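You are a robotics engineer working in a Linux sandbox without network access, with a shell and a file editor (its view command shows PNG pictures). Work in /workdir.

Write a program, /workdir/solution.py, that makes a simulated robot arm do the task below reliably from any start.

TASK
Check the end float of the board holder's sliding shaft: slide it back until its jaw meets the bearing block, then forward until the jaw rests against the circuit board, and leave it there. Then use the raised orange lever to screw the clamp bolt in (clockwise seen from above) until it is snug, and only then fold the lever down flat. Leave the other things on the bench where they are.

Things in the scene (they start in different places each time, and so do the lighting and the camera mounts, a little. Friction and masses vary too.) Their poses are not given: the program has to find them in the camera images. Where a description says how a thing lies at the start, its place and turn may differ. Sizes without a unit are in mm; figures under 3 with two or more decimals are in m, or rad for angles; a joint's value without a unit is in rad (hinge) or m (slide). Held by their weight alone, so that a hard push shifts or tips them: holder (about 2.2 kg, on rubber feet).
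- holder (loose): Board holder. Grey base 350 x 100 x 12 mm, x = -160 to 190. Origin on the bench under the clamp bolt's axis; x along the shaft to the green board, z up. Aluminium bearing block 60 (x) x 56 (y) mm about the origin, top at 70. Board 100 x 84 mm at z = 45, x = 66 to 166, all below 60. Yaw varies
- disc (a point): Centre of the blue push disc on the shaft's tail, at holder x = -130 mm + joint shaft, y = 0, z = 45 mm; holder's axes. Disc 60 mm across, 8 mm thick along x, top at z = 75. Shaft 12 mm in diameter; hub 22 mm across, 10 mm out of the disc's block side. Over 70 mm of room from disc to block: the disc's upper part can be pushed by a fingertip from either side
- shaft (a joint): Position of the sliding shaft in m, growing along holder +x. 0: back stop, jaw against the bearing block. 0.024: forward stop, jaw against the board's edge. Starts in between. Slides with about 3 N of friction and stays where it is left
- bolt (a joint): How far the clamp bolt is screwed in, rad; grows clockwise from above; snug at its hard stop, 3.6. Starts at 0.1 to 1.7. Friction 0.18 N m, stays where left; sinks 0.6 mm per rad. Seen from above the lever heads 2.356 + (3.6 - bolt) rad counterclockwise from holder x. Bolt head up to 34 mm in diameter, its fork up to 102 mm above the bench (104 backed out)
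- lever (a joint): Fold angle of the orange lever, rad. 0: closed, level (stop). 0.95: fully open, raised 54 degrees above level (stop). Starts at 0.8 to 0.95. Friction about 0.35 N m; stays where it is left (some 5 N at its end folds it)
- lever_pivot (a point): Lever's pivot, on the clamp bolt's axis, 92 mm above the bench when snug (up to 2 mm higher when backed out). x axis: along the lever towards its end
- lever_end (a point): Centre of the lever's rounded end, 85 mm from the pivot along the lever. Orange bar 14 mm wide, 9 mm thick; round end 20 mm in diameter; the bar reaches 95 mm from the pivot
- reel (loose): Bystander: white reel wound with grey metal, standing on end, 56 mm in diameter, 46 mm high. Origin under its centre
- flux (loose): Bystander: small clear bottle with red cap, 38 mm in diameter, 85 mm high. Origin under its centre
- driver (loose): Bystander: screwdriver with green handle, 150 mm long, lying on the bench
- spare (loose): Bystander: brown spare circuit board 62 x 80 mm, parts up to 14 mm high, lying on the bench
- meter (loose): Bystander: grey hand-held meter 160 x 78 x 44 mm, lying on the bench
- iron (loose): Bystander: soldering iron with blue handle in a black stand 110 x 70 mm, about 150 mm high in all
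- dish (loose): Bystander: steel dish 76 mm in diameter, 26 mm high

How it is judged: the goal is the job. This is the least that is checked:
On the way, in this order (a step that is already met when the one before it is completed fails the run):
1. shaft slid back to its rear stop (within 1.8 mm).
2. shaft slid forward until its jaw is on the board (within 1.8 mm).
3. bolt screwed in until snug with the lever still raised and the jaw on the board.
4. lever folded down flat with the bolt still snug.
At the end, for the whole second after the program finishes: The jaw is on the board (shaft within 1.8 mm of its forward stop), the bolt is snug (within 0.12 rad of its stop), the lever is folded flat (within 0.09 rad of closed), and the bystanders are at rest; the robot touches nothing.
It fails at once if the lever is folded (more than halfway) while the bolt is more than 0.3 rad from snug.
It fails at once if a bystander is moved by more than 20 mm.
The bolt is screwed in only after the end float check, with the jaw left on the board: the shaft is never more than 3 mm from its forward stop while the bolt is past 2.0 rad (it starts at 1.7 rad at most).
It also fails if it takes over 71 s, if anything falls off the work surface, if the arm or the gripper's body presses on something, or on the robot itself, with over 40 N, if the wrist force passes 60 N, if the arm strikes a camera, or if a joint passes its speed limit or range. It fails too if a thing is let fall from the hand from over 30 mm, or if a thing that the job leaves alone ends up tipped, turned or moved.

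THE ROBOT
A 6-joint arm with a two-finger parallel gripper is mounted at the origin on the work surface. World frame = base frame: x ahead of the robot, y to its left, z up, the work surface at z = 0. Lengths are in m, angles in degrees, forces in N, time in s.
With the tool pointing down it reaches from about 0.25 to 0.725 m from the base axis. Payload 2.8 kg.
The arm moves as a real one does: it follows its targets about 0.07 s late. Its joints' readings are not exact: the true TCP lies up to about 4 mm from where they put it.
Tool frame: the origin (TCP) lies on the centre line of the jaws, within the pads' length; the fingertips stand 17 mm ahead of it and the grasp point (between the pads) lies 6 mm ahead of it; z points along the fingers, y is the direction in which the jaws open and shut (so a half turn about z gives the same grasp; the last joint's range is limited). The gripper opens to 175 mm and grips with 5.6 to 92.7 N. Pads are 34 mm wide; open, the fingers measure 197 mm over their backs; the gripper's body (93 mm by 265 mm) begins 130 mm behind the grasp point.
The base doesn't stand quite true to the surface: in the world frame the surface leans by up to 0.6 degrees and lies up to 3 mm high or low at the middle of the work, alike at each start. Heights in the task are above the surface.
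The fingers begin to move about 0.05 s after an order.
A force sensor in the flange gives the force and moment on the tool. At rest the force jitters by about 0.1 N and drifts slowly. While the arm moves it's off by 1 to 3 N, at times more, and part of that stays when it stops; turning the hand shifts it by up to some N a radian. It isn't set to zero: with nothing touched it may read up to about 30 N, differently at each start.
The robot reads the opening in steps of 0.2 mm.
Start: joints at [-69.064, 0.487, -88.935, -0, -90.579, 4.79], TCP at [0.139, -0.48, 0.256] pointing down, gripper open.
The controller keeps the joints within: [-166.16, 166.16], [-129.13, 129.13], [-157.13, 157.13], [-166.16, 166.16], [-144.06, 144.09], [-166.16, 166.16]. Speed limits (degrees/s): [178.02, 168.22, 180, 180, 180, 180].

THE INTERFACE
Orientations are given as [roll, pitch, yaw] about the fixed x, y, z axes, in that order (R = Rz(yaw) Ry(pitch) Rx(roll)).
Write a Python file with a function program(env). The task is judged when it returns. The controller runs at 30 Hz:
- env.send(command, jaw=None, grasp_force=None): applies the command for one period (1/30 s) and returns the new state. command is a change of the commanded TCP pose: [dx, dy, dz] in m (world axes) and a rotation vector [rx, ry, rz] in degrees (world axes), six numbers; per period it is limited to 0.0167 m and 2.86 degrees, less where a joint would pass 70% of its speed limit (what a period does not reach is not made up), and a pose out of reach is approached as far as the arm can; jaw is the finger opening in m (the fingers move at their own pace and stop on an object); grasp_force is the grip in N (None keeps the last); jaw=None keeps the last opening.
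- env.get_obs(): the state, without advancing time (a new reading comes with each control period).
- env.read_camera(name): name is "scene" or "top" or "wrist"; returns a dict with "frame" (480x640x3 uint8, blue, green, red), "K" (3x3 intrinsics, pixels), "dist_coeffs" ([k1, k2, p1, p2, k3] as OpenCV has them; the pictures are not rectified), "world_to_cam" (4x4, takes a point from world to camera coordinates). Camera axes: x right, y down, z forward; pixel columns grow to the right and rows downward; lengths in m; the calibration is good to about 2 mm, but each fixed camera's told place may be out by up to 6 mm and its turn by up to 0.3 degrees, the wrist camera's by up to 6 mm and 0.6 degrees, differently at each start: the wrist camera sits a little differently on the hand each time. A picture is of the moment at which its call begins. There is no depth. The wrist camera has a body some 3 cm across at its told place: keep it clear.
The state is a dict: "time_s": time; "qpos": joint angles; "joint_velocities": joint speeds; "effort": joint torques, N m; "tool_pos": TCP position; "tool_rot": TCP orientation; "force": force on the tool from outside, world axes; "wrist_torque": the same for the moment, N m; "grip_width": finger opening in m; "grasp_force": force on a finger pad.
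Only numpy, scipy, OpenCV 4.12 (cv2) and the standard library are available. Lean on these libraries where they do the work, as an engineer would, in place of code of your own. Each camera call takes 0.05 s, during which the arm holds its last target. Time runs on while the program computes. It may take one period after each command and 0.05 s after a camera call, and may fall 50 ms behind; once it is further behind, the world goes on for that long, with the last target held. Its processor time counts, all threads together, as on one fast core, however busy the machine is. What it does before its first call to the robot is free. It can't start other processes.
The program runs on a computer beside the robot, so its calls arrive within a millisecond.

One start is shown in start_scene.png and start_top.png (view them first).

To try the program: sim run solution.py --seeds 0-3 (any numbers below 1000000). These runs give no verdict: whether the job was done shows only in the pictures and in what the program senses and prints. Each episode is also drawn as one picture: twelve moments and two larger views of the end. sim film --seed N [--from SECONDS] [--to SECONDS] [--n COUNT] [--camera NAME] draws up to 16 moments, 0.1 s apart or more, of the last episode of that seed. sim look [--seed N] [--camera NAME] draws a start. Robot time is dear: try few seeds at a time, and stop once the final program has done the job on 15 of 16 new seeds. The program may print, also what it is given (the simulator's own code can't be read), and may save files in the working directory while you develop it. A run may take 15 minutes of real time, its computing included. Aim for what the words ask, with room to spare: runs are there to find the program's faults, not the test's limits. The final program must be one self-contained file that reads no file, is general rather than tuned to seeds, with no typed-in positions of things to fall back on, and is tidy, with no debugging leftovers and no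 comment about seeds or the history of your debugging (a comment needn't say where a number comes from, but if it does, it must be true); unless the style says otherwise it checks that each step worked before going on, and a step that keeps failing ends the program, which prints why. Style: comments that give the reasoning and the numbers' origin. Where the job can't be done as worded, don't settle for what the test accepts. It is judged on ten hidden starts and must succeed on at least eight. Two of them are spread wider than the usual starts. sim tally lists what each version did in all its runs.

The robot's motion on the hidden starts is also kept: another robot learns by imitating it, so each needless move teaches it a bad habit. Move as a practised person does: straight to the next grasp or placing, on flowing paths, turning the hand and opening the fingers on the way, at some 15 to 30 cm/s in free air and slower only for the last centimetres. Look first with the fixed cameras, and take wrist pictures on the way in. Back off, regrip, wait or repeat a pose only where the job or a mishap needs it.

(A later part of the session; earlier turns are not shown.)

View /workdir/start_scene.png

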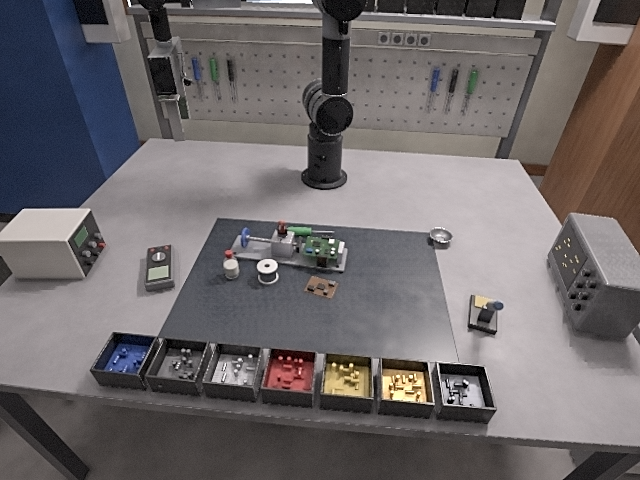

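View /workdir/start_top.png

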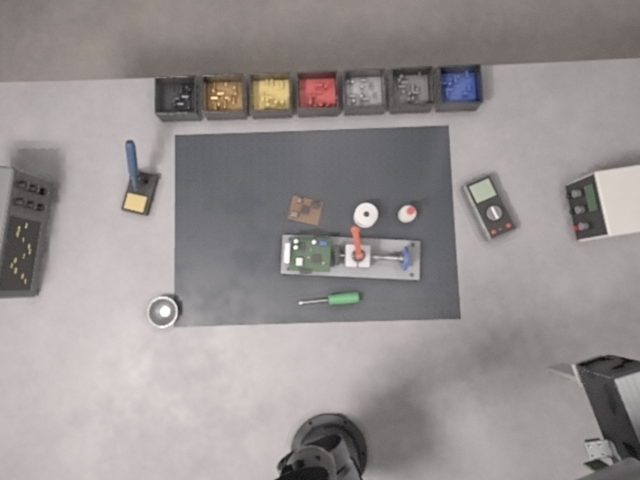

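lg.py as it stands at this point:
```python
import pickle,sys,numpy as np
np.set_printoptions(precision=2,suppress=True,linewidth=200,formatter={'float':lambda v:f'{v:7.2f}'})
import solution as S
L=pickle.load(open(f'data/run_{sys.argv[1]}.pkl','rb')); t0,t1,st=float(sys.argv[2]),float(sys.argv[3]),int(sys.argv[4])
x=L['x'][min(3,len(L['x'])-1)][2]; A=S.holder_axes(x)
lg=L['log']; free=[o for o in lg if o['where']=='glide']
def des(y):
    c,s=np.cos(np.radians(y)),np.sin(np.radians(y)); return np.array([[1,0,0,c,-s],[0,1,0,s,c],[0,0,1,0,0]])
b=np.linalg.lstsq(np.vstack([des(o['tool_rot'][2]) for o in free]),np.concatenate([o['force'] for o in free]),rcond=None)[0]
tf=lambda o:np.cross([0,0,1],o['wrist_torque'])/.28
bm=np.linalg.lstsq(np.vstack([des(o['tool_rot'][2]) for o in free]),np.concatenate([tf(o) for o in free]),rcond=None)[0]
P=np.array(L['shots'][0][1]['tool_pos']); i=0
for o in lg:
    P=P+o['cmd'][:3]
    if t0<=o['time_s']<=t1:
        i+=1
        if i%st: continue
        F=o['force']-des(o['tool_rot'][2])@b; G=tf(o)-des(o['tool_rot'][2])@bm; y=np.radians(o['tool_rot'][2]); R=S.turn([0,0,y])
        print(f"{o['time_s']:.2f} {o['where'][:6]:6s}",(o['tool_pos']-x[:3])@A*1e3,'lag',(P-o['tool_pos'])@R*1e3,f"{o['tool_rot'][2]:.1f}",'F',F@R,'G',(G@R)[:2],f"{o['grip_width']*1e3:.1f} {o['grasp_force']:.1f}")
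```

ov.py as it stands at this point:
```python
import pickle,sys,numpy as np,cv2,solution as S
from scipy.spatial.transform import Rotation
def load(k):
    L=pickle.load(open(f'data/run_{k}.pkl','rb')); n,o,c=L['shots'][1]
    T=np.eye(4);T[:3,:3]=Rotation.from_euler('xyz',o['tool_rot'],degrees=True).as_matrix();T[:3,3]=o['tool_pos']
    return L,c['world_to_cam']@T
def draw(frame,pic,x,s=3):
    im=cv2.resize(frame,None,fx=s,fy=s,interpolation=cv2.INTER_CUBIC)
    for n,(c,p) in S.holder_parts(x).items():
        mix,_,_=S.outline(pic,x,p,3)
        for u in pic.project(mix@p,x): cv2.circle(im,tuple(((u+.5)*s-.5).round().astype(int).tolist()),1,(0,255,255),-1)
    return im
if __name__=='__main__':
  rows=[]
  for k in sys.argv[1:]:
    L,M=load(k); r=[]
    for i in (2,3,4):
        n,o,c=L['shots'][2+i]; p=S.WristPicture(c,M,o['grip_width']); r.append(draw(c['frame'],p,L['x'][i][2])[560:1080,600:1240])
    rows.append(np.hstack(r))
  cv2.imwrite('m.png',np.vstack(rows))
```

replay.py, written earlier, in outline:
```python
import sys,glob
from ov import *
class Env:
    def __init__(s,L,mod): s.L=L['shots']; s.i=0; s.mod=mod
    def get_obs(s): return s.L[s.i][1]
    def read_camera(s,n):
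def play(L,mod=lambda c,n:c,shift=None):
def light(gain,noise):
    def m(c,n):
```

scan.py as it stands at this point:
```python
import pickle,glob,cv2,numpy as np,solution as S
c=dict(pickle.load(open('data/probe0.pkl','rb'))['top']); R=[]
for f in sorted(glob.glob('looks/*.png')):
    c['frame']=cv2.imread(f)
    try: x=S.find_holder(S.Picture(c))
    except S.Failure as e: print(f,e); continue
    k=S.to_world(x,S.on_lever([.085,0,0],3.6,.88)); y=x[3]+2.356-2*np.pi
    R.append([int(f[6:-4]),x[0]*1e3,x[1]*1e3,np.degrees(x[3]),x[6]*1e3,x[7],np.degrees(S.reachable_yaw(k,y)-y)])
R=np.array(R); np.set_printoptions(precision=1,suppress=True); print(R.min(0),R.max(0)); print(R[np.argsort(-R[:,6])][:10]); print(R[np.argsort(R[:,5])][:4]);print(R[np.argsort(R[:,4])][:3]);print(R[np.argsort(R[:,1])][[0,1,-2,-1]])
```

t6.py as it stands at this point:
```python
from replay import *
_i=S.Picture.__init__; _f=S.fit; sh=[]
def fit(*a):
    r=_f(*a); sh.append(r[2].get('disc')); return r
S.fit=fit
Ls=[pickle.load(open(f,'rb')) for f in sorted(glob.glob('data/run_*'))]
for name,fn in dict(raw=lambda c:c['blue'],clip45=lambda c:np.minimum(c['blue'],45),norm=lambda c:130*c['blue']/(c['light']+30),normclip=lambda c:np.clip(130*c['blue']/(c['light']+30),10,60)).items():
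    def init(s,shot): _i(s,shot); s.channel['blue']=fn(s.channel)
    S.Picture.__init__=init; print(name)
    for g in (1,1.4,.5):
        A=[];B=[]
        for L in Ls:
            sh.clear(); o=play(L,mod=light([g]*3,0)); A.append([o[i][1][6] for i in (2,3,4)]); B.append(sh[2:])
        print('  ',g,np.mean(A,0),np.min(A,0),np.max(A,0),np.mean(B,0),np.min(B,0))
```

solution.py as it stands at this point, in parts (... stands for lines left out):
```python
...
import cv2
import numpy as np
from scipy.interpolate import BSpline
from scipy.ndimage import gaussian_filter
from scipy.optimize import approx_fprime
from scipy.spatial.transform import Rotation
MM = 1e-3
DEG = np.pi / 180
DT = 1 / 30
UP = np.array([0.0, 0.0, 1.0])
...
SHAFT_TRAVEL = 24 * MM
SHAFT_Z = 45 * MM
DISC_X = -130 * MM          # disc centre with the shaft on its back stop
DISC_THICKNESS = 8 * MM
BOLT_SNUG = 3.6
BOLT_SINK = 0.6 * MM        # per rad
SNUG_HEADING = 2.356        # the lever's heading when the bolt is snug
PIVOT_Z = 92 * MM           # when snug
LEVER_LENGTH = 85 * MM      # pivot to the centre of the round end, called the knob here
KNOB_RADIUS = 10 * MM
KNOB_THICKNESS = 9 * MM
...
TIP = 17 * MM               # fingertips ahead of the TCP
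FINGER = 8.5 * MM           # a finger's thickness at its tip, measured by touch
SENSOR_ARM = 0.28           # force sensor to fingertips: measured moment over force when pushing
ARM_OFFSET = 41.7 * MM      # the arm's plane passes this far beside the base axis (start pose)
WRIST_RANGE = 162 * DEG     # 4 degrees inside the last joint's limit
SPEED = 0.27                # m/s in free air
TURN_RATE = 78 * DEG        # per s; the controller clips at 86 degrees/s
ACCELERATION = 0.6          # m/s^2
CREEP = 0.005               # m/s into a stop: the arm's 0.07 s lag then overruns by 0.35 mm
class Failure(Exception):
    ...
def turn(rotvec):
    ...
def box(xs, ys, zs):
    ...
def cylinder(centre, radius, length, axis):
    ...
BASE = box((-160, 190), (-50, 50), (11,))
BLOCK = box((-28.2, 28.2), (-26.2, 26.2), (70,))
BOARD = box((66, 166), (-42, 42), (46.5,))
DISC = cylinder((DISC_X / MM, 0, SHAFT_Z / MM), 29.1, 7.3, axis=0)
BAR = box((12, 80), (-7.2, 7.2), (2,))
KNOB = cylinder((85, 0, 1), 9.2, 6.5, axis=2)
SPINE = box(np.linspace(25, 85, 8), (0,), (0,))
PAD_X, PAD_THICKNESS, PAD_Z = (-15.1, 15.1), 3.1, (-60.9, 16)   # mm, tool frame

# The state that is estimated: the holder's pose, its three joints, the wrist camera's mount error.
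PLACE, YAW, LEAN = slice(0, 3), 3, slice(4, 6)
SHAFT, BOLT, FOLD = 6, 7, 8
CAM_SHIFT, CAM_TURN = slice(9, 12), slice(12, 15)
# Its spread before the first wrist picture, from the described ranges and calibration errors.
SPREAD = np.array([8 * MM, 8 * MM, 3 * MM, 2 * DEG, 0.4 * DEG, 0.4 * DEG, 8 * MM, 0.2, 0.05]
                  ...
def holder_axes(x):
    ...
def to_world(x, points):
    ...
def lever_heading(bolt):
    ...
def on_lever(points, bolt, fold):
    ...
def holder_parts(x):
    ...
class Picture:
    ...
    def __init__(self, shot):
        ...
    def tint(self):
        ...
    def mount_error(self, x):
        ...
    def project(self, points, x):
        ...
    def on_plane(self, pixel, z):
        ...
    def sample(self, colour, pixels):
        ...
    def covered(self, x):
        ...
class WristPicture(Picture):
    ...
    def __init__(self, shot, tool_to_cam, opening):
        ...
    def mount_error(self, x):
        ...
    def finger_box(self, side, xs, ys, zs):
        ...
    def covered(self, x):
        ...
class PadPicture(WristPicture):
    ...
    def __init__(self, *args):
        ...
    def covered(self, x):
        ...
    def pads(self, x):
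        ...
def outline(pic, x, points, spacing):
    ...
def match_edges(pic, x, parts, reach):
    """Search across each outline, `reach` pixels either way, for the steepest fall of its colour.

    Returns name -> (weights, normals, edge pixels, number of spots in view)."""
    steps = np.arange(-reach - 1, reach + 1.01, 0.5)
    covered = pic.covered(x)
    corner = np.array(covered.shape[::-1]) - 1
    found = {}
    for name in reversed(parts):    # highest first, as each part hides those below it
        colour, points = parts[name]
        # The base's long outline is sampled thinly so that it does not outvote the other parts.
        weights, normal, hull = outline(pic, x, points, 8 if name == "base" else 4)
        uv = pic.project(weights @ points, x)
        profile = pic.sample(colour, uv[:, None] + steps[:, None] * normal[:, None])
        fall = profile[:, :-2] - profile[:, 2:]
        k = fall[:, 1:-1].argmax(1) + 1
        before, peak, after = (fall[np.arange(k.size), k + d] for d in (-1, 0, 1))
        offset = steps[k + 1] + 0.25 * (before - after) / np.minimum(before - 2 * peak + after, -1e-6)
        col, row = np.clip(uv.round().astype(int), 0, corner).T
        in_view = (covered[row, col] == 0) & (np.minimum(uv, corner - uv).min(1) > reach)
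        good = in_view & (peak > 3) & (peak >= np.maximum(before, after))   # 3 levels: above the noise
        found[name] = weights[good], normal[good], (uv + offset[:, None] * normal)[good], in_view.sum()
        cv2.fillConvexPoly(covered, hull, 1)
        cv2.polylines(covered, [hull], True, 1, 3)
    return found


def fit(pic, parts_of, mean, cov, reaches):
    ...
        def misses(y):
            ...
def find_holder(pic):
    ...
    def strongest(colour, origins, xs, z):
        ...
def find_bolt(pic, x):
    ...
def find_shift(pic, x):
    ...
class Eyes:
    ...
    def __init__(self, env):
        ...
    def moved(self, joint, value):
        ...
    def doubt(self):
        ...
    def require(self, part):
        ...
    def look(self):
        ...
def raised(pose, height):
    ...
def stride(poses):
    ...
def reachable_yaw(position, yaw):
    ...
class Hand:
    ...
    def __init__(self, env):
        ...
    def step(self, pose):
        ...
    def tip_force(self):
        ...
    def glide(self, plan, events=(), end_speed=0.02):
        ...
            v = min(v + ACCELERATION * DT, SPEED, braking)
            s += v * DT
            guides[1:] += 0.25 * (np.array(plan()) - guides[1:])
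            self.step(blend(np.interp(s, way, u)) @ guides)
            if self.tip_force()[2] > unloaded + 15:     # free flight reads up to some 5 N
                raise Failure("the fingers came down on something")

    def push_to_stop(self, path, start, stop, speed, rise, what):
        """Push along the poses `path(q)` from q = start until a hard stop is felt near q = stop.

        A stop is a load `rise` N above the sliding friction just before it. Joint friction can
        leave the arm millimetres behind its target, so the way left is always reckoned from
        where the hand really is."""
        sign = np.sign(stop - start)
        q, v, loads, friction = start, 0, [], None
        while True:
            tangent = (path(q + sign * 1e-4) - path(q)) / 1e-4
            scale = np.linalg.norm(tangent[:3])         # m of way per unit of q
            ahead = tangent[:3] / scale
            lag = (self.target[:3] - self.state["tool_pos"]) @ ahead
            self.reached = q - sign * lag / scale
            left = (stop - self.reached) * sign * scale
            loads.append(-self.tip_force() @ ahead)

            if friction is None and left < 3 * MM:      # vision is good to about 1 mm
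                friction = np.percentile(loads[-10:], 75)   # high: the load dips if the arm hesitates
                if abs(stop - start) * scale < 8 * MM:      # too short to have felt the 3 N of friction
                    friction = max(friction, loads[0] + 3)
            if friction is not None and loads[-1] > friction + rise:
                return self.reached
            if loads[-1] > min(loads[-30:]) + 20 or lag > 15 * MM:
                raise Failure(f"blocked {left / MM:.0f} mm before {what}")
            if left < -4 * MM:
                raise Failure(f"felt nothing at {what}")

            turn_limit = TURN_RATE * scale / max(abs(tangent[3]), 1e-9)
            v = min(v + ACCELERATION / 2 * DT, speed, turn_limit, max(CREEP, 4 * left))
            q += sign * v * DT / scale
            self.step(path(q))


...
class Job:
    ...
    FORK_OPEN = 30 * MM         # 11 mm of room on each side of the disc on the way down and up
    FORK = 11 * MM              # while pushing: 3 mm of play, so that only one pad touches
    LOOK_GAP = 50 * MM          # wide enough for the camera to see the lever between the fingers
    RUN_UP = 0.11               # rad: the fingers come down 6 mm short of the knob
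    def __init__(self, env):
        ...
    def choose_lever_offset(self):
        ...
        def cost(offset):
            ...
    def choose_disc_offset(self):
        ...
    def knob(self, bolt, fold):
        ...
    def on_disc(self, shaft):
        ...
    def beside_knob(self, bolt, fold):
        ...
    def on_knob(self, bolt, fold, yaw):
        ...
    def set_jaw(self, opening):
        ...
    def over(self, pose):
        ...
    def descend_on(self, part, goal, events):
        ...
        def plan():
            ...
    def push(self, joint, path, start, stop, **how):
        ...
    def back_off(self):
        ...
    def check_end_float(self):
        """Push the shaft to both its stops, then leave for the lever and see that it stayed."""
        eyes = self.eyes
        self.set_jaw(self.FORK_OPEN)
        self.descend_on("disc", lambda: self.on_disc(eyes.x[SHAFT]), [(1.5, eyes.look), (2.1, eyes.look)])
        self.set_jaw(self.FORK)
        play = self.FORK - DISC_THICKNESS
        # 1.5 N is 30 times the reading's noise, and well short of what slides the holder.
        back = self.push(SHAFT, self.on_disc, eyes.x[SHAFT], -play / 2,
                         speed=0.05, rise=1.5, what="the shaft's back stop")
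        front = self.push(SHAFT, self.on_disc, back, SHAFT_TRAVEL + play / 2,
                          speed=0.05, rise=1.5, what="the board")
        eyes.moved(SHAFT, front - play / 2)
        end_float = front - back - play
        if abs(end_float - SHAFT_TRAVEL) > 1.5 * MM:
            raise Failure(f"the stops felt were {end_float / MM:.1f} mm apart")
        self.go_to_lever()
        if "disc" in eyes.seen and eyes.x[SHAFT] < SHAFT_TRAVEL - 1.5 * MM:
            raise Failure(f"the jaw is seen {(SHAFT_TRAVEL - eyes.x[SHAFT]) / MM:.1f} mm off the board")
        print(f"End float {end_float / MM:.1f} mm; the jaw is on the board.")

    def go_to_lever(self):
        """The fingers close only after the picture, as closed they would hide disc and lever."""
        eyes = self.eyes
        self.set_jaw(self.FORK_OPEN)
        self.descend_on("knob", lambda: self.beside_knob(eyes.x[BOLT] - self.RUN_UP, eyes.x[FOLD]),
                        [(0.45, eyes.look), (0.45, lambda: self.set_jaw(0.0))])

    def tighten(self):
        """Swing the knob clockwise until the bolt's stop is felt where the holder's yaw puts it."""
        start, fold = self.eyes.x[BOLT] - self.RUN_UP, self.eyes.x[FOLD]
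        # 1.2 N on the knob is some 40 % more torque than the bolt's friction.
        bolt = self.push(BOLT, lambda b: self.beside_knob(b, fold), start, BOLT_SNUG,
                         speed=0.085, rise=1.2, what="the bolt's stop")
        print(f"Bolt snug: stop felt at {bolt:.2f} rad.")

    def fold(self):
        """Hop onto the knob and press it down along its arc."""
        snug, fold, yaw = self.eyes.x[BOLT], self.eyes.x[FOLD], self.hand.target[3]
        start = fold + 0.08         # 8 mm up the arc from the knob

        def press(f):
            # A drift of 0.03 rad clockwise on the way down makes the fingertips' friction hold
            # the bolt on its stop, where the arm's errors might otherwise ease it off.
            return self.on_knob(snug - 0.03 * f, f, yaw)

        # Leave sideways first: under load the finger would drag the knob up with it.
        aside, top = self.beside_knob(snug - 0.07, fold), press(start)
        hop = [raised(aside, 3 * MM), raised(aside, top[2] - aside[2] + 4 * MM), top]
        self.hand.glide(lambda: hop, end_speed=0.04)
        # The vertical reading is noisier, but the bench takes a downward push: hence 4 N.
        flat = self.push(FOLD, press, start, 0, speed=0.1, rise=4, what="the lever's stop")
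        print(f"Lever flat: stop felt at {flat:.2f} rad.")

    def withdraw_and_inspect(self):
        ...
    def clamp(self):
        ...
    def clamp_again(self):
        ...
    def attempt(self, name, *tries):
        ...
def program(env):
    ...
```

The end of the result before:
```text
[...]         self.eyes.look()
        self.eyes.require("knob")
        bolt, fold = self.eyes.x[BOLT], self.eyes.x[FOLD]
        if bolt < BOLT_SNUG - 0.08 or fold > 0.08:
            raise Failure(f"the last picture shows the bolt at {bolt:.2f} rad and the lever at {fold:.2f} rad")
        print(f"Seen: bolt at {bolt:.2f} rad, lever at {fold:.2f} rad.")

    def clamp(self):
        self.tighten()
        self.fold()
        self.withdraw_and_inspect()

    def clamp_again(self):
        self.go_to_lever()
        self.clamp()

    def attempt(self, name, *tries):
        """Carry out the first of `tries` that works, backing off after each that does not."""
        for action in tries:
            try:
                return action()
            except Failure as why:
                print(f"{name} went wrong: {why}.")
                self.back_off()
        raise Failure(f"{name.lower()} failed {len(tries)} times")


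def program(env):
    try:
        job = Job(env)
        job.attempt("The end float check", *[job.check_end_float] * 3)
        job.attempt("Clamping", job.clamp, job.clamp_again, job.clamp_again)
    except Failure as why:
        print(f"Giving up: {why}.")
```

```bash
cd /workdir; python - <<'E'
s=open('solution.py').read()
def rep(a,b,n=1):
    global s
    assert s.count(a)==n,(s.count(a),a); s=s.replace(a,b)
rep("speed, rise, what):","speed, window, rise, what):")
rep('''        A stop is a load `rise` N above the sliding friction just before it. Joint friction can
        leave the arm millimetres behind its target, so the way left is always reckoned from
        where the hand really is."""''','''        A stop is a load `rise` N above the sliding friction, within `window` m of where it is
        expected. Joint friction can leave the arm millimetres behind its target, so the way
        left is always reckoned from where the hand really is. Returns the q reached."""''')
rep('''left < 3 * MM:      # vision is good to about 1 mm''','''left < window:''')
rep('''< 8 * MM:      # too short to have felt the 3 N of friction''','''< window + 5 * MM:     # too short to have felt its 3 N''')
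rep('''75)   # high''','''75)           # high''')
rep("if left < -4 * MM:","if left < -window:")
rep("speed=0.05, rise","speed=0.05, window=3 * MM, rise",2)
rep("speed=0.085, rise","speed=0.085, window=4 * MM, rise")
rep('''0, speed=0.1, rise=4, what''','''0, speed=0.1, window=6 * MM, rise=4, what''')
rep('''        # 1.5 N is 30 times the reading's noise, and well short of what slides the holder.
''','''        # Vision puts these stops to within 1 mm. A rise of 1.5 N is 30 times the reading's
        # noise, and well short of what slides the holder.
''')
rep('''        # The vertical reading is noisier, but the bench takes a downward push: hence 4 N.
''','''        # Heights are what a camera looking down knows least well, hence the wide window. The
        # vertical force is the noisier reading, but the bench takes a downward push: hence 4 N.
''')
rep('''# high: the load dips if the arm hesitates''','''# high: it dips if the arm hesitates''')
open('solution.py','w').write(s)
s=open('wrap.txt').read(); open('dev.py','w').write(open('solution.py').read()+s+"WRIST_RANGE=148*DEG\n")
E
sim run dev.py --seeds 139; python lg.py 9873 9.2 10.4 2
```

```text
seed 139: ran (13.77 s)
  peaks (forces smoothed over 0.04 s; joint_speed as a share of its limit): {'wrist_N': 9.14, 'joint_speed': 0.46}
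  printed:
       2.28 [619.7  -32.14  -1.99  53.86  -0.08  -0.12  16.     0.18   0.86  -2.37   3.2   -2.21   0.01   0.33   0.14] knob:0.78 bar:0.92 disc:0.74 board:0.68 block:0.80 base:1.00
       2.60 [620.25 -32.45  -1.78  53.87  -0.23  -0.11  15.81   0.19   0.87  -2.57   3.13  -2.21  -0.01   0.37   0.13] knob:0.83 bar:0.65 disc:0.95 board:0.74 block:0.55 base:0.97
       5.82 [620.53 -32.61  -1.8   53.91  -0.26  -0.11  23.71   0.2    0.88  -2.72   3.13  -2.21  -0.01   0.41   0.13] knob:0.74 bar:0.70 disc:0.71 board:0.54 block:0.54 base:0.99
    End float 24.1 mm; the jaw is on the board.
    Bolt snug: stop felt at 3.56 rad.
    Lever flat: stop felt at 0.01 rad.
       12.47 [621.37 -31.8   -1.52  53.83  -0.23  -0.19  23.86   3.6    0.02  -3.1    2.78  -2.15  -0.11   0.5    0.12] knob:0.75 bar:1.00 disc:0.60 board:0.00 block:1.00 base:1.00
    Seen: bolt at 3.60 rad, lever at 0.02 rad.
    key 9873
seed 139 drawn, picture: /workdir/pics/film_32_139.png
1 run
9.25 push_t [ -58.56  -11.90  164.97] lag [   0.56   -7.30    0.60] -135.6 F [  -3.90    4.35    0.21] G [  -2.96    2.89] 0.5 1.6
9.32 push_t [ -59.34   -6.80  164.95] lag [   0.68   -7.45    0.57] -140.8 F [  -3.11    3.46    0.44] G [  -3.05    2.80] 0.5 1.6
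9.38 push_t [ -59.59   -1.62  164.95] lag [   0.46   -7.51    0.52] -145.9 F [  -3.22    4.33   -0.47] G [  -2.75    2.86] 0.5 1.7
9.45 push_t [ -58.90    3.47  164.98] lag [  -1.14   -8.14    0.42] -148.8 F [  -2.39    3.63   -0.50] G [  -2.35    3.14] 0.5 1.8
9.52 push_t [ -56.75    8.61  165.10] lag [  -2.25   -7.85    0.25] -149.2 F [  -1.05    4.30    1.00] G [   0.25    3.68] 0.5 2.2
9.58 push_t [ -53.77   13.46  165.27] lag [  -2.68   -5.38    0.04] -148.8 F [   1.56    2.51    2.46] G [   2.64    3.23] 0.5 2.1
9.65 push_t [ -51.02   16.70  165.39] lag [  -2.39   -3.29   -0.10] -148.4 F [   4.11    2.95    0.08] G [   3.93    3.80] 0.5 2.9
9.72 push_t [ -49.12   18.55  165.28] lag [  -1.91   -1.88   -0.01] -148.1 F [   4.99    2.47    1.35] G [   5.43    3.10] 0.5 3.0
9.78 glide  [ -48.29   19.26  165.19] lag [  -1.32   -0.70    0.46] -148.0 F [   6.74    3.45    2.55] G [   6.65    4.03] 0.5 3.8
9.85 glide  [ -48.34   19.20  165.21] lag [  -0.35    1.18    2.90] -148.0 F [   6.50    4.27    2.44] G [   6.54    4.05] 0.5 3.6
9.92 glide  [ -48.83   18.95  166.19] lag [   0.17    2.49    7.57] -148.0 F [   2.33    3.51   -6.02] G [   2.89    3.89] 0.5 2.5
9.98 glide  [ -49.69   18.17  170.74] lag [  -0.11    1.88   11.58] -148.2 F [  -0.89    0.06   -1.68] G [  -0.47   -0.28] 0.5 0.0
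10.05 glide  [ -49.83   17.73  179.32] lag [  -0.92   -2.77    9.47] -148.3 F [  -1.20    1.54    0.85] G [  -0.69   -0.41] 0.5 0.0
10.12 glide  [ -48.46   18.66  187.39] lag [  -1.26   -7.78    2.80] -148.4 F [  -0.25    2.15    1.64] G [  -0.37    0.23] 0.5 0.0
10.18 glide  [ -44.87   22.35  191.87] lag [  -0.38   -8.21   -1.96] -148.2 F [  -1.27    0.04    0.41] G [  -0.41   -0.24] 0.5 0.0
10.25 glide  [ -41.35   27.64  192.74] lag [   0.13   -5.73   -3.41] -148.0 F [  -1.27   -1.05    1.54] G [  -0.54   -0.67] 0.5 0.0
10.32 push_t [ -39.40   32.25  191.69] lag [   0.44   -1.10   -2.57] -147.8 F [  -1.21   -0.87   -0.30] G [  -0.57   -1.05] 0.5 0.0
10.38 push_t [ -39.34   34.20  190.54] lag [   1.09    0.24   -2.31] -147.7 F [  -2.01   -0.45   -0.45] G [  -0.75   -0.58] 0.5 0.0
```

```bash
cd /workdir; sim run solution.py --seeds 2000-2007 | grep -v printed
```

```text
seed 2000: ran (13.77 s)
  peaks (forces smoothed over 0.04 s; joint_speed as a share of its limit): {'wrist_N': 10.69, 'joint_speed': 0.44}
    End float 24.2 mm; the jaw is on the board.
    Bolt snug: stop felt at 3.60 rad.
    Lever flat: stop felt at 0.02 rad.
    Seen: bolt at 3.60 rad, lever at 0.03 rad.
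seed 2001: ran (14.0 s)
  peaks (forces smoothed over 0.04 s; joint_speed as a share of its limit): {'wrist_N': 8.0, 'joint_speed': 0.42}
    End float 24.2 mm; the jaw is on the board.
    Bolt snug: stop felt at 3.57 rad.
    Lever flat: stop felt at -0.00 rad.
    Seen: bolt at 3.60 rad, lever at 0.04 rad.
seed 2002: ran (14.13 s)
  peaks (forces smoothed over 0.04 s; joint_speed as a share of its limit): {'wrist_N': 8.46, 'joint_speed': 0.45}
    End float 24.2 mm; the jaw is on the board.
    Bolt snug: stop felt at 3.61 rad.
    Lever flat: stop felt at 0.00 rad.
    Seen: bolt at 3.61 rad, lever at 0.02 rad.
seed 2003: ran (14.13 s)
  peaks (forces smoothed over 0.04 s; joint_speed as a share of its limit): {'wrist_N': 7.64, 'joint_speed': 0.43}
    End float 24.2 mm; the jaw is on the board.
    Bolt snug: stop felt at 3.60 rad.
    Lever flat: stop felt at 0.01 rad.
    Seen: bolt at 3.61 rad, lever at 0.01 rad.
seed 2004: ran (13.97 s)
  peaks (forces smoothed over 0.04 s; joint_speed as a share of its limit): {'wrist_N': 8.6, 'joint_speed': 0.43}
    End float 24.2 mm; the jaw is on the board.
    Bolt snug: stop felt at 3.61 rad.
    Lever flat: stop felt at -0.00 rad.
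    Seen: bolt at 3.61 rad, lever at 0.02 rad.
seed 2005: ran (13.57 s)
  peaks (forces smoothed over 0.04 s; joint_speed as a share of its limit): {'wrist_N': 9.0, 'joint_speed': 0.44}
    End float 24.2 mm; the jaw is on the board.
    Bolt snug: stop felt at 3.63 rad.
    Lever flat: stop felt at 0.02 rad.
    Seen: bolt at 3.61 rad, lever at 0.05 rad.
seed 2006: ran (12.93 s)
  peaks (forces smoothed over 0.04 s; joint_speed as a share of its limit): {'wrist_N': 8.69, 'joint_speed': 0.46}
    End float 24.2 mm; the jaw is on the board.
    Bolt snug: stop felt at 3.59 rad.
    Lever flat: stop felt at 0.01 rad.
    Seen: bolt at 3.61 rad, lever at 0.02 rad.
seed 2007: ran (13.1 s)
  peaks (forces smoothed over 0.04 s; joint_speed as a share of its limit): {'wrist_N': 12.73, 'joint_speed': 0.45}
    End float 24.3 mm; the jaw is on the board.
    Bolt snug: stop felt at 3.61 rad.
    Lever flat: stop felt at 0.04 rad.
    Seen: bolt at 3.61 rad, lever at 0.05 rad.
seed 2000 drawn, picture: /workdir/pics/film_40_2000.png
seed 2001 drawn, picture: /workdir/pics/film_40_2001.png
seed 2002 drawn, picture: /workdir/pics/film_40_2002.png
seed 2003 drawn, picture: /workdir/pics/film_40_2003.png
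seed 2004 drawn, picture: /workdir/pics/film_40_2004.png
seed 2005 drawn, picture: /workdir/pics/film_40_2005.png
seed 2006 drawn, picture: /workdir/pics/film_40_2006.png
seed 2007 drawn, picture: /workdir/pics/film_40_2007.png
8 run
```

```bash
cd /workdir; cat solution.py wrap.txt > dev.py; sim run dev.py --seeds 2007 | tee o.txt; k=$(grep key o.txt | awk '{print $2}'); sed -i 's/min(3,len/min(2,len/' lg.py; python lg.py $k 10.3 11.3 1
```

View /workdir/pics/film_40_2007.png

```text
seed 2007: ran (13.07 s)
  peaks (forces smoothed over 0.04 s; joint_speed as a share of its limit): {'wrist_N': 12.97, 'joint_speed': 0.45}
  printed:
       2.18 [578.85 -40.23  -4.33  72.57   0.06  -0.15  11.2    1.01   0.89   2.49   1.52  -1.74  -0.04   0.33   0.31] knob:0.79 bar:0.51 disc:0.92 board:0.56 block:0.91 base:1.00
       2.53 [578.89 -40.94  -4.54  72.47   0.05  -0.27  11.09   1.01   0.89   2.64   1.55  -1.74  -0.03   0.29   0.29] knob:0.75 bar:0.15 disc:0.95 board:0.50 block:0.70 base:0.97
       5.55 [579.15 -40.9   -4.5   72.45   0.07  -0.31  24.66   1.01   0.89   2.59   1.63  -1.75  -0.01   0.3    0.29] knob:0.79 bar:0.58 disc:0.51 board:0.42 block:0.71 base:0.99
    End float 24.3 mm; the jaw is on the board.
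    Bolt snug: stop felt at 3.61 rad.
    Lever flat: stop felt at 0.04 rad.
       11.77 [580.75 -40.76  -4.22  72.54   0.05  -0.53  24.86   3.61   0.05   2.4    0.65  -1.59  -0.29   0.35   0.29] knob:0.80 bar:0.96 disc:0.81 board:0.00 block:1.00 base:1.00
    Seen: bolt at 3.61 rad, lever at 0.05 rad.
    key 9494
seed 2007 drawn, picture: /workdir/pics/film_41_2007.png
1 run
10.32 push_t [ -54.94   54.57  164.37] lag [   3.84    0.25   -6.20] -154.6 F [  -3.09    1.06    2.75] G [  -2.30   -0.40] 0.5 1.4
10.35 push_t [ -56.38   55.97  161.54] lag [   3.51    0.13   -6.25] -154.6 F [  -2.42   -0.50    3.36] G [  -2.38   -0.60] 0.5 1.4
10.38 push_t [ -57.71   57.29  158.67] lag [   3.21    0.03   -6.32] -154.7 F [  -2.30   -1.33    2.65] G [  -2.44   -0.71] 0.5 1.4
10.42 push_t [ -58.95   58.52  155.75] lag [   2.93   -0.08   -6.39] -154.7 F [  -1.91   -1.78    3.46] G [  -2.50   -0.87] 0.5 1.4
10.45 push_t [ -60.12   59.66  152.78] lag [   2.66   -0.19   -6.46] -154.7 F [  -3.21   -0.49    2.95] G [  -2.41   -0.92] 0.5 1.5
10.48 push_t [ -61.18   60.72  149.77] lag [   2.43   -0.30   -6.54] -154.7 F [  -2.34   -0.88    3.32] G [  -2.54   -0.94] 0.5 1.5
10.52 push_t [ -62.15   61.71  146.71] lag [   2.19   -0.39   -6.60] -154.7 F [  -2.32   -1.76    3.37] G [  -2.55   -0.90] 0.5 1.5
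10.55 push_t [ -63.01   62.62  143.60] lag [   1.97   -0.46   -6.66] -154.7 F [  -2.95   -1.59    2.72] G [  -2.65   -0.89] 0.5 1.5
10.58 push_t [ -63.80   63.45  140.46] lag [   1.74   -0.54   -6.73] -154.7 F [  -3.82   -1.40    2.39] G [  -2.67   -0.81] 0.5 1.6
10.62 push_t [ -64.44   64.21  137.29] lag [   1.56   -0.56   -6.78] -154.7 F [  -4.37    0.37    3.14] G [  -2.73   -0.67] 0.5 1.6
10.65 push_t [ -65.00   64.88  134.11] lag [   1.38   -0.59   -6.76] -154.7 F [  -3.40   -1.14    3.96] G [  -2.74   -0.46] 0.5 1.6
10.68 push_t [ -65.50   65.45  131.09] lag [   1.12   -0.63   -6.48] -154.7 F [  -2.55   -0.96    2.93] G [  -2.80   -0.35] 0.5 1.7
10.72 push_t [ -65.89   65.94  128.34] lag [   0.85   -0.64   -6.06] -154.7 F [  -1.63   -0.22    2.82] G [  -2.79   -0.31] 0.5 1.7
10.75 push_t [ -66.20   66.32  125.98] lag [   0.63   -0.66   -5.68] -154.7 F [  -2.22   -0.42    2.28] G [  -2.75   -0.27] 0.5 1.7
10.78 push_t [ -66.38   66.56  123.98] lag [   0.52   -0.68   -5.35] -154.7 F [  -2.60   -0.17    1.97] G [  -2.68   -0.28] 0.5 1.7
10.82 push_t [ -66.48   66.67  122.25] lag [   0.51   -0.72   -5.02] -154.7 F [  -2.91   -0.16    2.37] G [  -2.91   -0.16] 0.5 1.8
10.85 push_t [ -66.54   66.72  120.70] lag [   0.53   -0.76   -4.64] -154.7 F [  -2.60   -0.02    4.02] G [  -2.86    0.04] 0.5 1.9
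10.88 push_t [ -66.58   66.78  119.31] lag [   0.53   -0.77   -4.21] -154.7 F [  -2.37   -0.33    3.80] G [  -2.65    0.17] 0.5 2.0
10.92 push_t [ -66.67   66.96  118.10] lag [   0.39   -0.74   -3.78] -154.7 F [  -0.63   -0.01    7.65] G [  -0.76    0.60] 0.5 3.8
10.95 push_t [ -66.76   67.17  117.12] lag [   0.20   -0.69   -3.42] -154.7 F [  -0.12    0.05   10.64] G [  -0.16    0.86] 0.5 5.4
10.98 glide  [ -66.85   67.27  116.46] lag [   0.07   -0.68   -2.09] -154.7 F [   0.91    0.63   12.47] G [   0.49    0.95] 0.5 6.5
11.02 glide  [ -66.89   67.33  116.24] lag [   0.00   -0.67   -0.54] -154.7 F [   0.48    0.33   12.66] G [   0.04    0.80] 0.5 6.7
11.05 glide  [ -66.92   67.29  116.28] lag [   0.01   -0.72    1.42] -154.7 F [   0.74    0.43   13.45] G [  -0.13    0.78] 0.5 6.7
11.08 glide  [ -66.92   67.28  116.37] lag [   0.02   -0.72    4.00] -154.7 F [  -0.38    0.45   11.78] G [  -0.43    0.80] 0.5 6.5
11.12 glide  [ -66.87   67.27  117.11] lag [   0.05   -0.70    6.59] -154.7 F [  -4.29    0.17    7.29] G [  -4.47    0.63] 0.5 4.7
11.15 glide  [ -66.75   67.15  118.78] lag [   0.21   -0.69    8.92] -154.7 F [  -5.08    0.38    2.76] G [  -3.99    0.32] 0.5 2.1
11.18 glide  [ -66.96   68.09  121.20] lag [  -0.63   -0.20   11.17] -154.7 F [  -1.29   -1.10   -1.07] G [   0.06   -1.04] 0.5 0.0
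11.22 glide  [ -67.27   69.51  124.50] lag [  -1.90    0.54   13.22] -154.7 F [   1.31   -0.96   -1.19] G [   0.47   -1.33] 0.5 0.0
11.25 glide  [ -67.42   70.24  128.88] lag [  -2.57    0.93   14.41] -154.7 F [   1.47   -1.33   -1.78] G [   0.45   -1.29] 1.5 0.0
11.28 glide  [ -67.41   70.18  134.28] lag [  -2.54    0.91   14.25] -154.7 F [   0.96   -2.42   -0.49] G [   0.30   -1.24] 5.9 0.0
```

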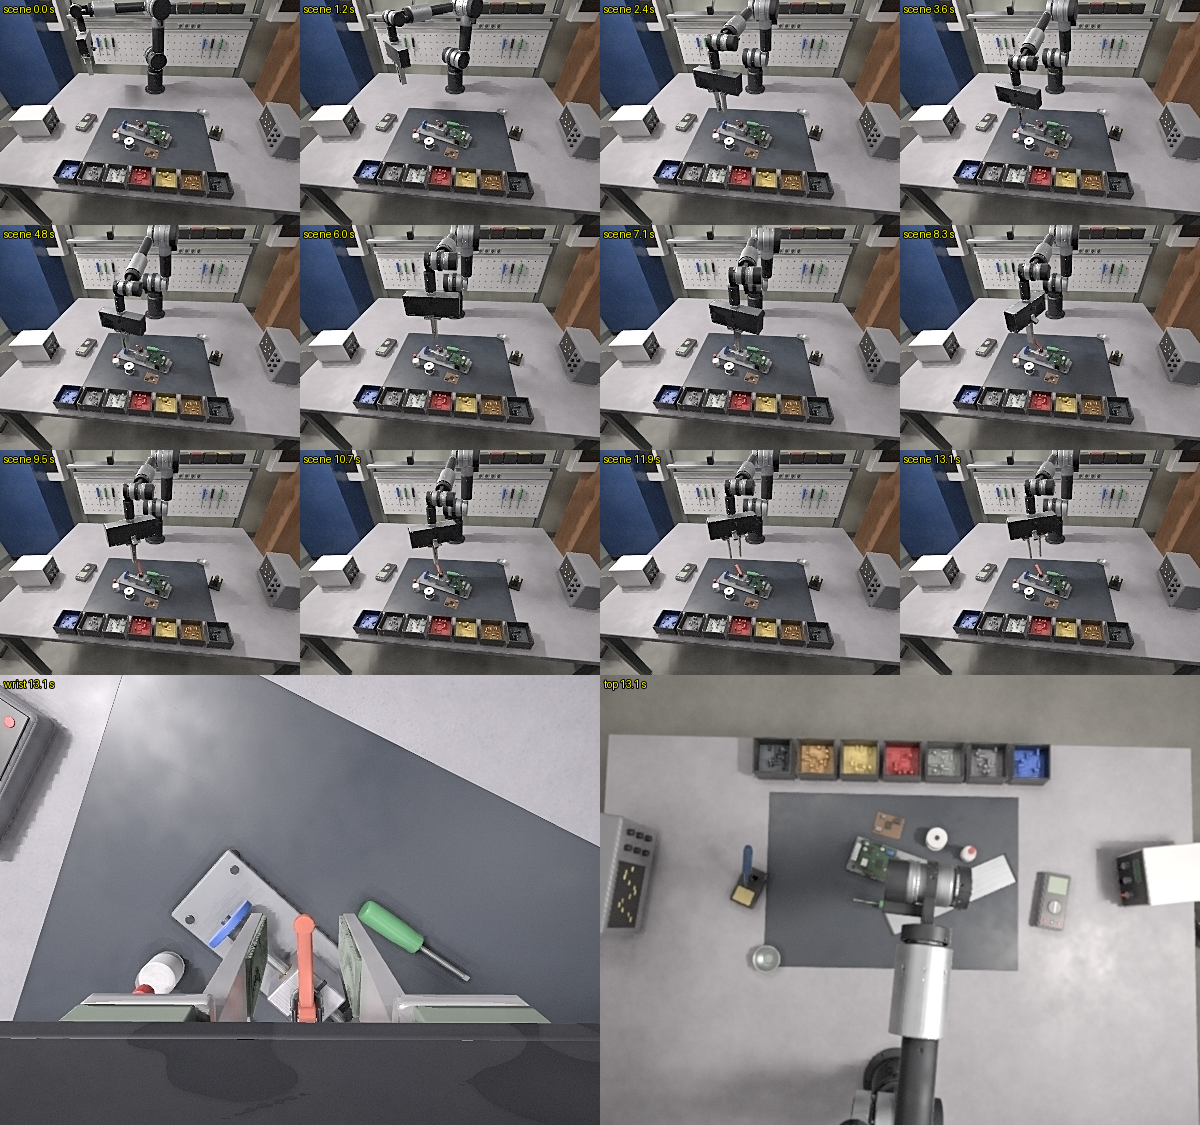

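```bash
cd /workdir; sed -i 's/3.1, (-60.9, 16) /3.1, (-62.7, 14.2) /' solution.py; grep -n "^PAD_X" solution.py; sim run solution.py --seeds 3000-3007 | grep -v -e printed -e drawn
```

```text
81:PAD_X, PAD_THICKNESS, PAD_Z = (-15.1, 15.1), 3.1, (-62.7, 14.2)   # mm, tool frame
seed 3000: ran (14.4 s)
  peaks (forces smoothed over 0.04 s; joint_speed as a share of its limit): {'wrist_N': 8.27, 'joint_speed': 0.44}
    End float 24.3 mm; the jaw is on the board.
    Bolt snug: stop felt at 3.61 rad.
    Lever flat: stop felt at -0.01 rad.
    Seen: bolt at 3.61 rad, lever at 0.03 rad.
seed 3001: ran (13.67 s)
  peaks (forces smoothed over 0.04 s; joint_speed as a share of its limit): {'wrist_N': 7.92, 'joint_speed': 0.44}
    End float 24.2 mm; the jaw is on the board.
    Bolt snug: stop felt at 3.59 rad.
    Lever flat: stop felt at -0.00 rad.
    Seen: bolt at 3.60 rad, lever at 0.03 rad.
seed 3002: ran (12.67 s)
  peaks (forces smoothed over 0.04 s; joint_speed as a share of its limit): {'wrist_N': 8.59, 'joint_speed': 0.43}
    End float 24.2 mm; the jaw is on the board.
    Bolt snug: stop felt at 3.58 rad.
    Lever flat: stop felt at 0.01 rad.
    Seen: bolt at 3.61 rad, lever at 0.04 rad.
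seed 3003: ran (13.83 s)
  peaks (forces smoothed over 0.04 s; joint_speed as a share of its limit): {'wrist_N': 8.9, 'joint_speed': 0.44}
    End float 24.2 mm; the jaw is on the board.
    Bolt snug: stop felt at 3.60 rad.
    Lever flat: stop felt at -0.01 rad.
    Seen: bolt at 3.61 rad, lever at 0.04 rad.
seed 3004: ran (14.37 s)
  peaks (forces smoothed over 0.04 s; joint_speed as a share of its limit): {'wrist_N': 8.37, 'joint_speed': 0.43}
    End float 24.2 mm; the jaw is on the board.
    Bolt snug: stop felt at 3.59 rad.
    Lever flat: stop felt at -0.01 rad.
    Seen: bolt at 3.60 rad, lever at 0.04 rad.
seed 3005: ran (13.53 s)
  peaks (forces smoothed over 0.04 s; joint_speed as a share of its limit): {'wrist_N': 8.47, 'joint_speed': 0.43}
    End float 24.3 mm; the jaw is on the board.
    Bolt snug: stop felt at 3.58 rad.
    Lever flat: stop felt at -0.01 rad.
    Seen: bolt at 3.60 rad, lever at 0.03 rad.
seed 3006: ran (26.03 s)
  peaks (forces smoothed over 0.04 s; joint_speed as a share of its limit): {'wrist_N': 8.3, 'joint_speed': 0.44}
    The end float check went wrong: the jaw is seen 2.6 mm off the board.
    The end float check went wrong: the jaw is seen 2.6 mm off the board.
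    End float 24.3 mm; the jaw is on the board.
    Bolt snug: stop felt at 3.59 rad.
    Lever flat: stop felt at -0.02 rad.
    Seen: bolt at 3.60 rad, lever at 0.03 rad.
seed 3007: ran (13.67 s)
  peaks (forces smoothed over 0.04 s; joint_speed as a share of its limit): {'wrist_N': 8.6, 'joint_speed': 0.44}
    End float 24.3 mm; the jaw is on the board.
    Bolt snug: stop felt at 3.62 rad.
    Lever flat: stop felt at 0.01 rad.
    Seen: bolt at 3.61 rad, lever at 0.03 rad.
8 run
```

```bash
cd /workdir; cat solution.py wrap.txt > dev.py; sim run dev.py --seeds 3006 | tee o.txt; k=$(grep key o.txt | awk '{print $2}'); cat > ov2.py <<'E'
from ov import *
L,M=load(sys.argv[1]); r=[];r2=[]
for i in (0,1,2):
    n,o,c=L['shots'][2+i]; p=S.WristPicture(c,M,o['grip_width']); x=L['x'][i][2]
    u,v=(p.project(S.holder_parts(x)['disc'][1].mean(0),x)[0]*6).astype(int)
    r.append(draw(c['frame'],p,x,6)[v-300:v+300,u-300:u+300])
    b=cv2.cvtColor(np.clip(p.channel['blue']*3,0,255).astype(np.uint8),cv2.COLOR_GRAY2BGR); r2.append(draw(b,p,x,6)[v-300:v+300,u-300:u+300])
cv2.imwrite('m.png',np.vstack([np.hstack(r),np.hstack(r2)]))
E
python ov2.py $k
```

View /workdir/m.png

```text
seed 3006: ran (26.07 s)
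  peaks (forces smoothed over 0.04 s; joint_speed as a share of its limit): {'wrist_N': 8.33, 'joint_speed': 0.44}
  printed:
       1.98 [ 547.84 -107.94   -0.37   78.85   -0.15   -0.04    9.45    0.72    0.84   -1.13   -1.16   -0.75   -0.03   -0.12    0.28] knob:0.80 bar:0.59 disc:0.73 board:0.62 block:0.95 base:1.00
       2.30 [ 548.42 -108.79   -0.01   78.74   -0.38   -0.15    9.17    0.73    0.84   -1.3    -1.25   -0.75   -0.06   -0.08    0.27] knob:0.76 bar:0.46 disc:0.95 board:0.68 block:0.94 base:0.99
       5.28 [ 548.81 -108.53    1.01   78.78   -0.39   -0.16   21.44    0.74    0.85   -1.54   -1.18   -0.77   -0.04   -0.02    0.26] knob:0.79 bar:0.44 disc:0.62 board:0.47 block:0.94 base:0.98
    The end float check went wrong: the jaw is seen 2.6 mm off the board.
       7.03 [ 550.46 -109.52    1.29   78.58   -0.45   -0.24   23.02    0.78    0.86   -1.56   -1.22   -0.76   -0.05   -0.02    0.26] knob:0.86 bar:0.58 disc:1.00 board:0.75 block:0.58 base:0.94
       7.95 [ 549.1  -108.89    1.52   78.58   -0.37   -0.13   23.93    0.77    0.86   -2.15   -1.32   -0.76   -0.08    0.12    0.22] knob:0.74 bar:0.79 disc:0.50 board:0.48 block:1.00 base:0.99
       8.27 [ 549.11 -108.22    1.39   78.65   -0.36   -0.14   24.18    0.77    0.86   -2.27   -1.25   -0.78   -0.06    0.15    0.22] knob:0.76 bar:0.46 disc:0.98 board:0.55 block:0.95 base:1.00
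       11.52 [ 549.11 -108.19    1.83   78.72   -0.4    -0.13   21.46    0.77    0.86   -2.3    -1.26   -0.78   -0.06    0.15    0.22] knob:0.72 bar:0.43 disc:0.68 board:0.46 block:0.95 base:0.99
    The end float check went wrong: the jaw is seen 2.5 mm off the board.
       13.23 [ 550.31 -109.03    1.95   78.52   -0.42   -0.21   23.25    0.78    0.86   -2.31   -1.27   -0.78   -0.06    0.16    0.22] knob:0.78 bar:0.08 disc:1.00 board:0.74 block:0.68 base:0.95
       14.15 [ 549.12 -108.64    1.63   78.53   -0.33   -0.14   23.56    0.77    0.86   -2.67   -1.31   -0.78   -0.07    0.24    0.19] knob:0.78 bar:0.79 disc:0.63 board:0.47 block:0.96 base:0.99
       14.43 [ 549.21 -107.97    1.35   78.59   -0.31   -0.17   23.88    0.77    0.86   -2.77   -1.3    -0.79   -0.07    0.26    0.19] knob:0.79 bar:0.45 disc:0.97 board:0.50 block:0.92 base:1.00
       17.88 [ 549.24 -107.91    1.89   78.67   -0.35   -0.16   23.35    0.77    0.86   -2.79   -1.29   -0.79   -0.07    0.26    0.19] knob:0.79 bar:0.43 disc:0.59 board:0.45 block:0.95 base:0.98
    End float 24.3 mm; the jaw is on the board.
    Bolt snug: stop felt at 3.59 rad.
    Lever flat: stop felt at -0.02 rad.
       24.77 [ 551.14 -107.35    2.25   78.78   -0.33   -0.38   23.77    3.59    0.02   -2.9    -2.09   -0.65   -0.3     0.29    0.19] knob:0.80 bar:1.00 disc:0.75 board:0.00 block:0.36 base:0.94
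    Seen: bolt at 3.59 rad, lever at 0.02 rad.
    key 7057
seed 3006 drawn, picture: /workdir/pics/film_50_3006.png
1 run
```

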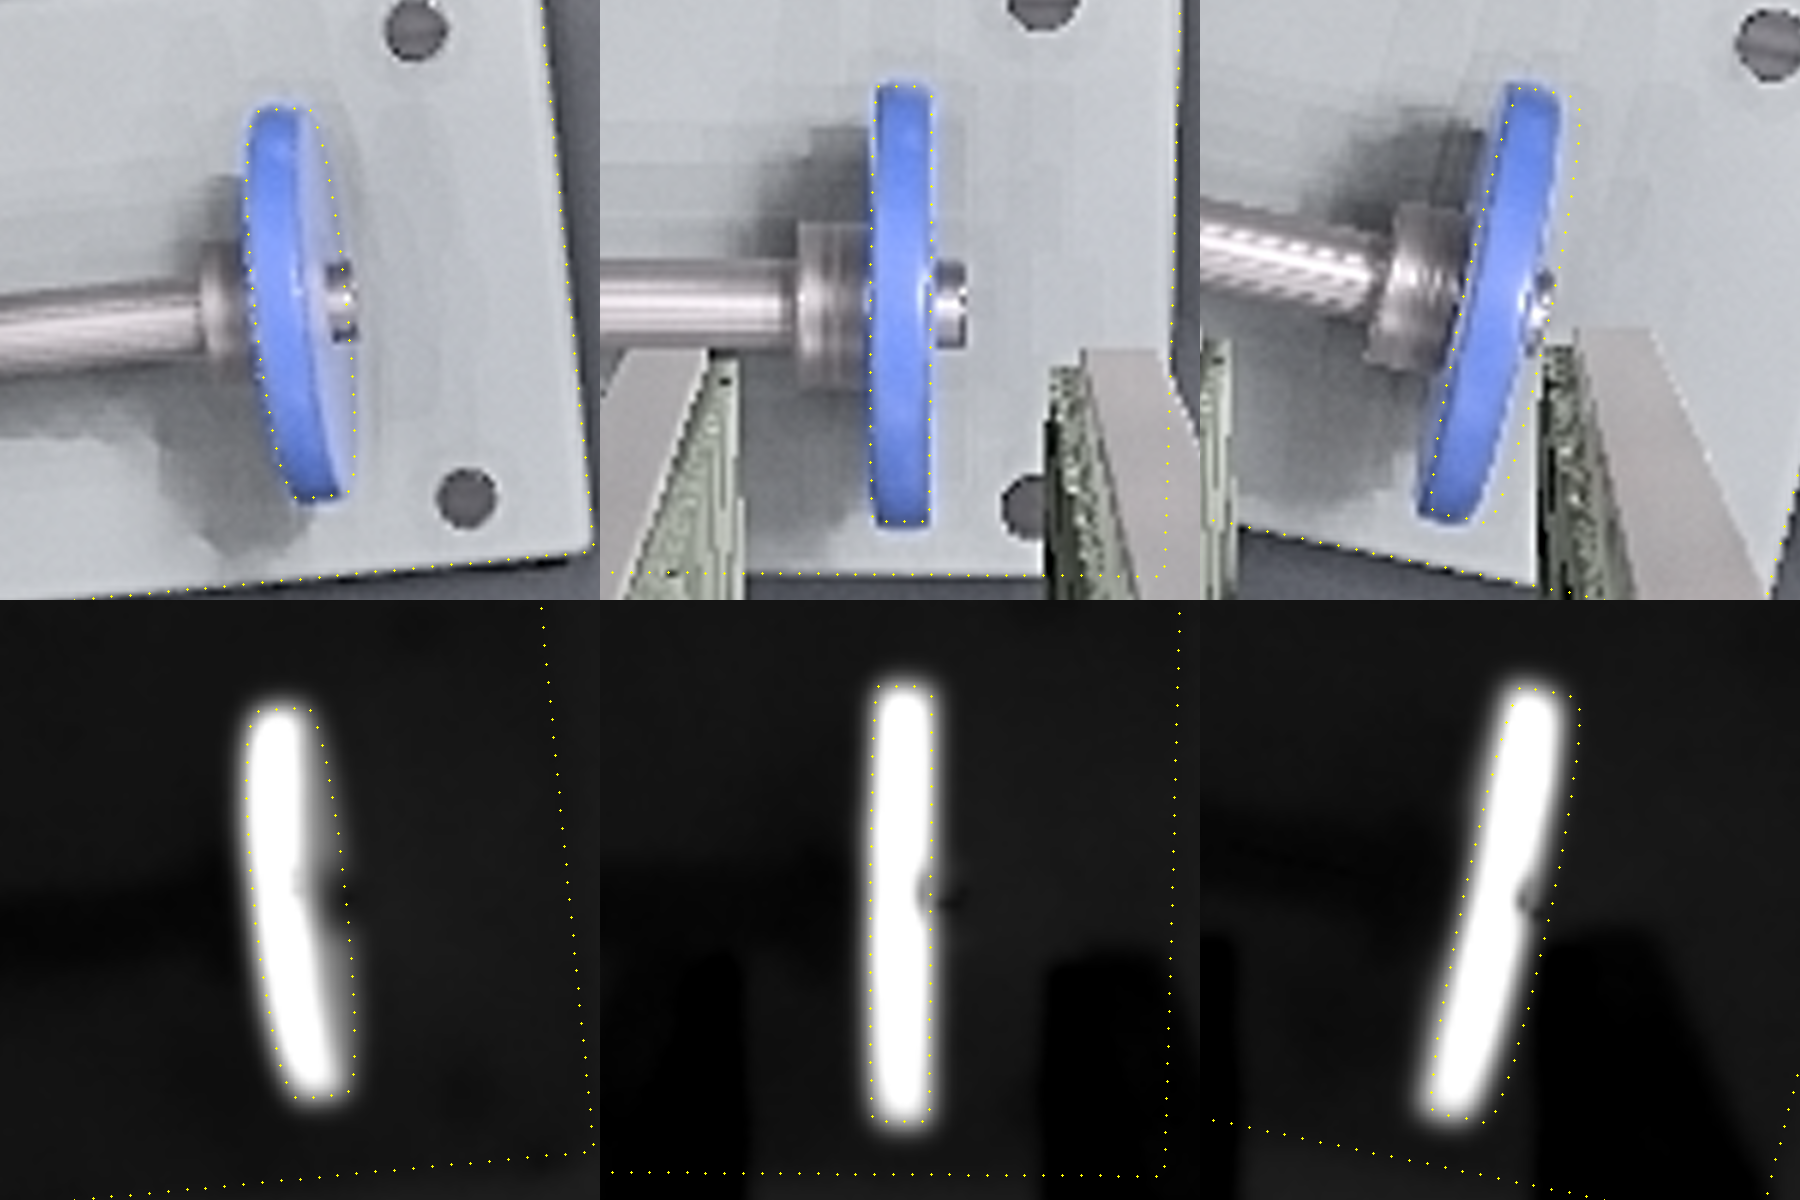

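```bash
cd /workdir; python - <<'E'
s=open('solution.py').read()
def rep(a,b,n=1):
    global s
    assert s.count(a)==n,(s.count(a),a); s=s.replace(a,b)
rep('''        uv = pic.project(weights @ points, x)
''','''        spots = weights @ points
        uv = pic.project(spots, x)
''')
rep('''> reach)
''','''> reach)
        if name == "disc":          # only its rim is sure to look blue: seen aslant, its faces mirror grey
            in_view &= spots[:, 2] > points[:, 2].mean()
''')
rep('''"""The fingers close only after the picture, as closed they would hide disc and lever."""''',
'''"""Take a picture on the way up, still edge-on to the disc, and only then close the
        fingers, which would hide it."""''')
rep("[(0.45, eyes.look), (0.45,","[(0.3, eyes.look), (0.3,")
open('solution.py','w').write(s)
E
cat > t7.py <<'E'
from replay import *
_f=S.fit; sh=[]
def fit(*a):
    r=_f(*a); sh.append(r[2].get('disc')); return r
S.fit=fit
for f in sorted(glob.glob('data/run_*')):
    L=pickle.load(open(f,'rb')); row=[]
    for g,n in ((1,0),(1.4,2),(.5,2)):
        sh.clear(); e=S.Eyes(Env(L,light([g]*3,n))); v=[]
        for i in range(3):
            if i==2: e.moved(S.SHAFT,.024)
            e.look(); v.append(e.x[6]*1e3)
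        row.append(f"{np.array(v)} {np.array(sh)[[0,2,3,4]].astype(float)}")
    print(f[9:-4].ljust(6),*row)
E
python t7.py; python scan.py | head -3
```

```text
10209  [10.81 10.51 23.99] [1. 1. 1. 1.] [11.08 10.74 23.38] [0.86 0.9  0.9  0.78] [10.84 10.44 23.94] [1. 1. 1. 1.]
14997  [13.39 13.28 24.44] [1.   1.   0.97 0.89] [14.45 14.23 24.99] [0.86 0.88 0.95 0.94] [13.52 13.3  24.31] [0.86 1.   0.97 0.83]
25597  [10.45 10.3  23.74] [1. 1. 1. 1.] [ 9.67  9.76 23.54] [1.   0.89 0.87 1.  ] [10.9  10.64 23.83] [1.   1.   0.97 0.94]
2853   [11.78 11.33 23.93] [1.   1.   1.   0.92] [12.85 12.15 24.22] [0.86 1.   0.9  0.92] [12.08 11.61 24.07] [1.   1.   1.   0.92]
34434  [11.97 11.87 24.  ] [1. 1. 1. 0.] [12.59 12.26 24.  ] [0.86 1.   1.   0.  ] [12.21 11.98 24.  ] [0.88 1.   1.   0.  ]
3990   [14.06 14.12 23.74] [1.   1.   1.   0.97] [14.45 14.31 23.69] [1.   0.86 0.95 1.  ] [13.81 13.96 23.66] [1.   0.9  0.97 0.97]
7057   [ 9.56  9.29 23.99] [1. 1. 1. 1.] [11.16 10.78 24.65] [1.   0.9  0.85 0.89] [ 9.5   9.11 23.92] [1.   1.   0.97 1.  ]
8295   [13.25 12.92 23.78] [1. 1. 1. 1.] [12.83 12.73 23.74] [1.   1.   0.82 1.  ] [13.16 12.96 23.77] [1. 1. 1. 1.]
9494   [11.31 11.13 24.65] [1.  1.  0.9 0.9] [12.5  12.37 25.32] [0.86 1.   0.81 0.71] [11.56 11.31 24.72] [1.   1.   1.   0.95]
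9873   [16.16 15.93 23.83] [1.   0.88 0.9  1.  ] [10.05 10.11 23.53] [1.   0.93 0.   0.82] [16.25 16.03 23.92] [0.86 0.88 0.95 0.94]
[ 100.   416.6 -172.1   51.1    6.6    0.     0. ] [159.  646.  141.  139.5  20.9   1.6  10.8]
[[139.  620.1 -46.3  51.1  18.1   0.2  10.8]
 [102.  558.7 -36.6  52.9  14.7   0.8   9.9]
```

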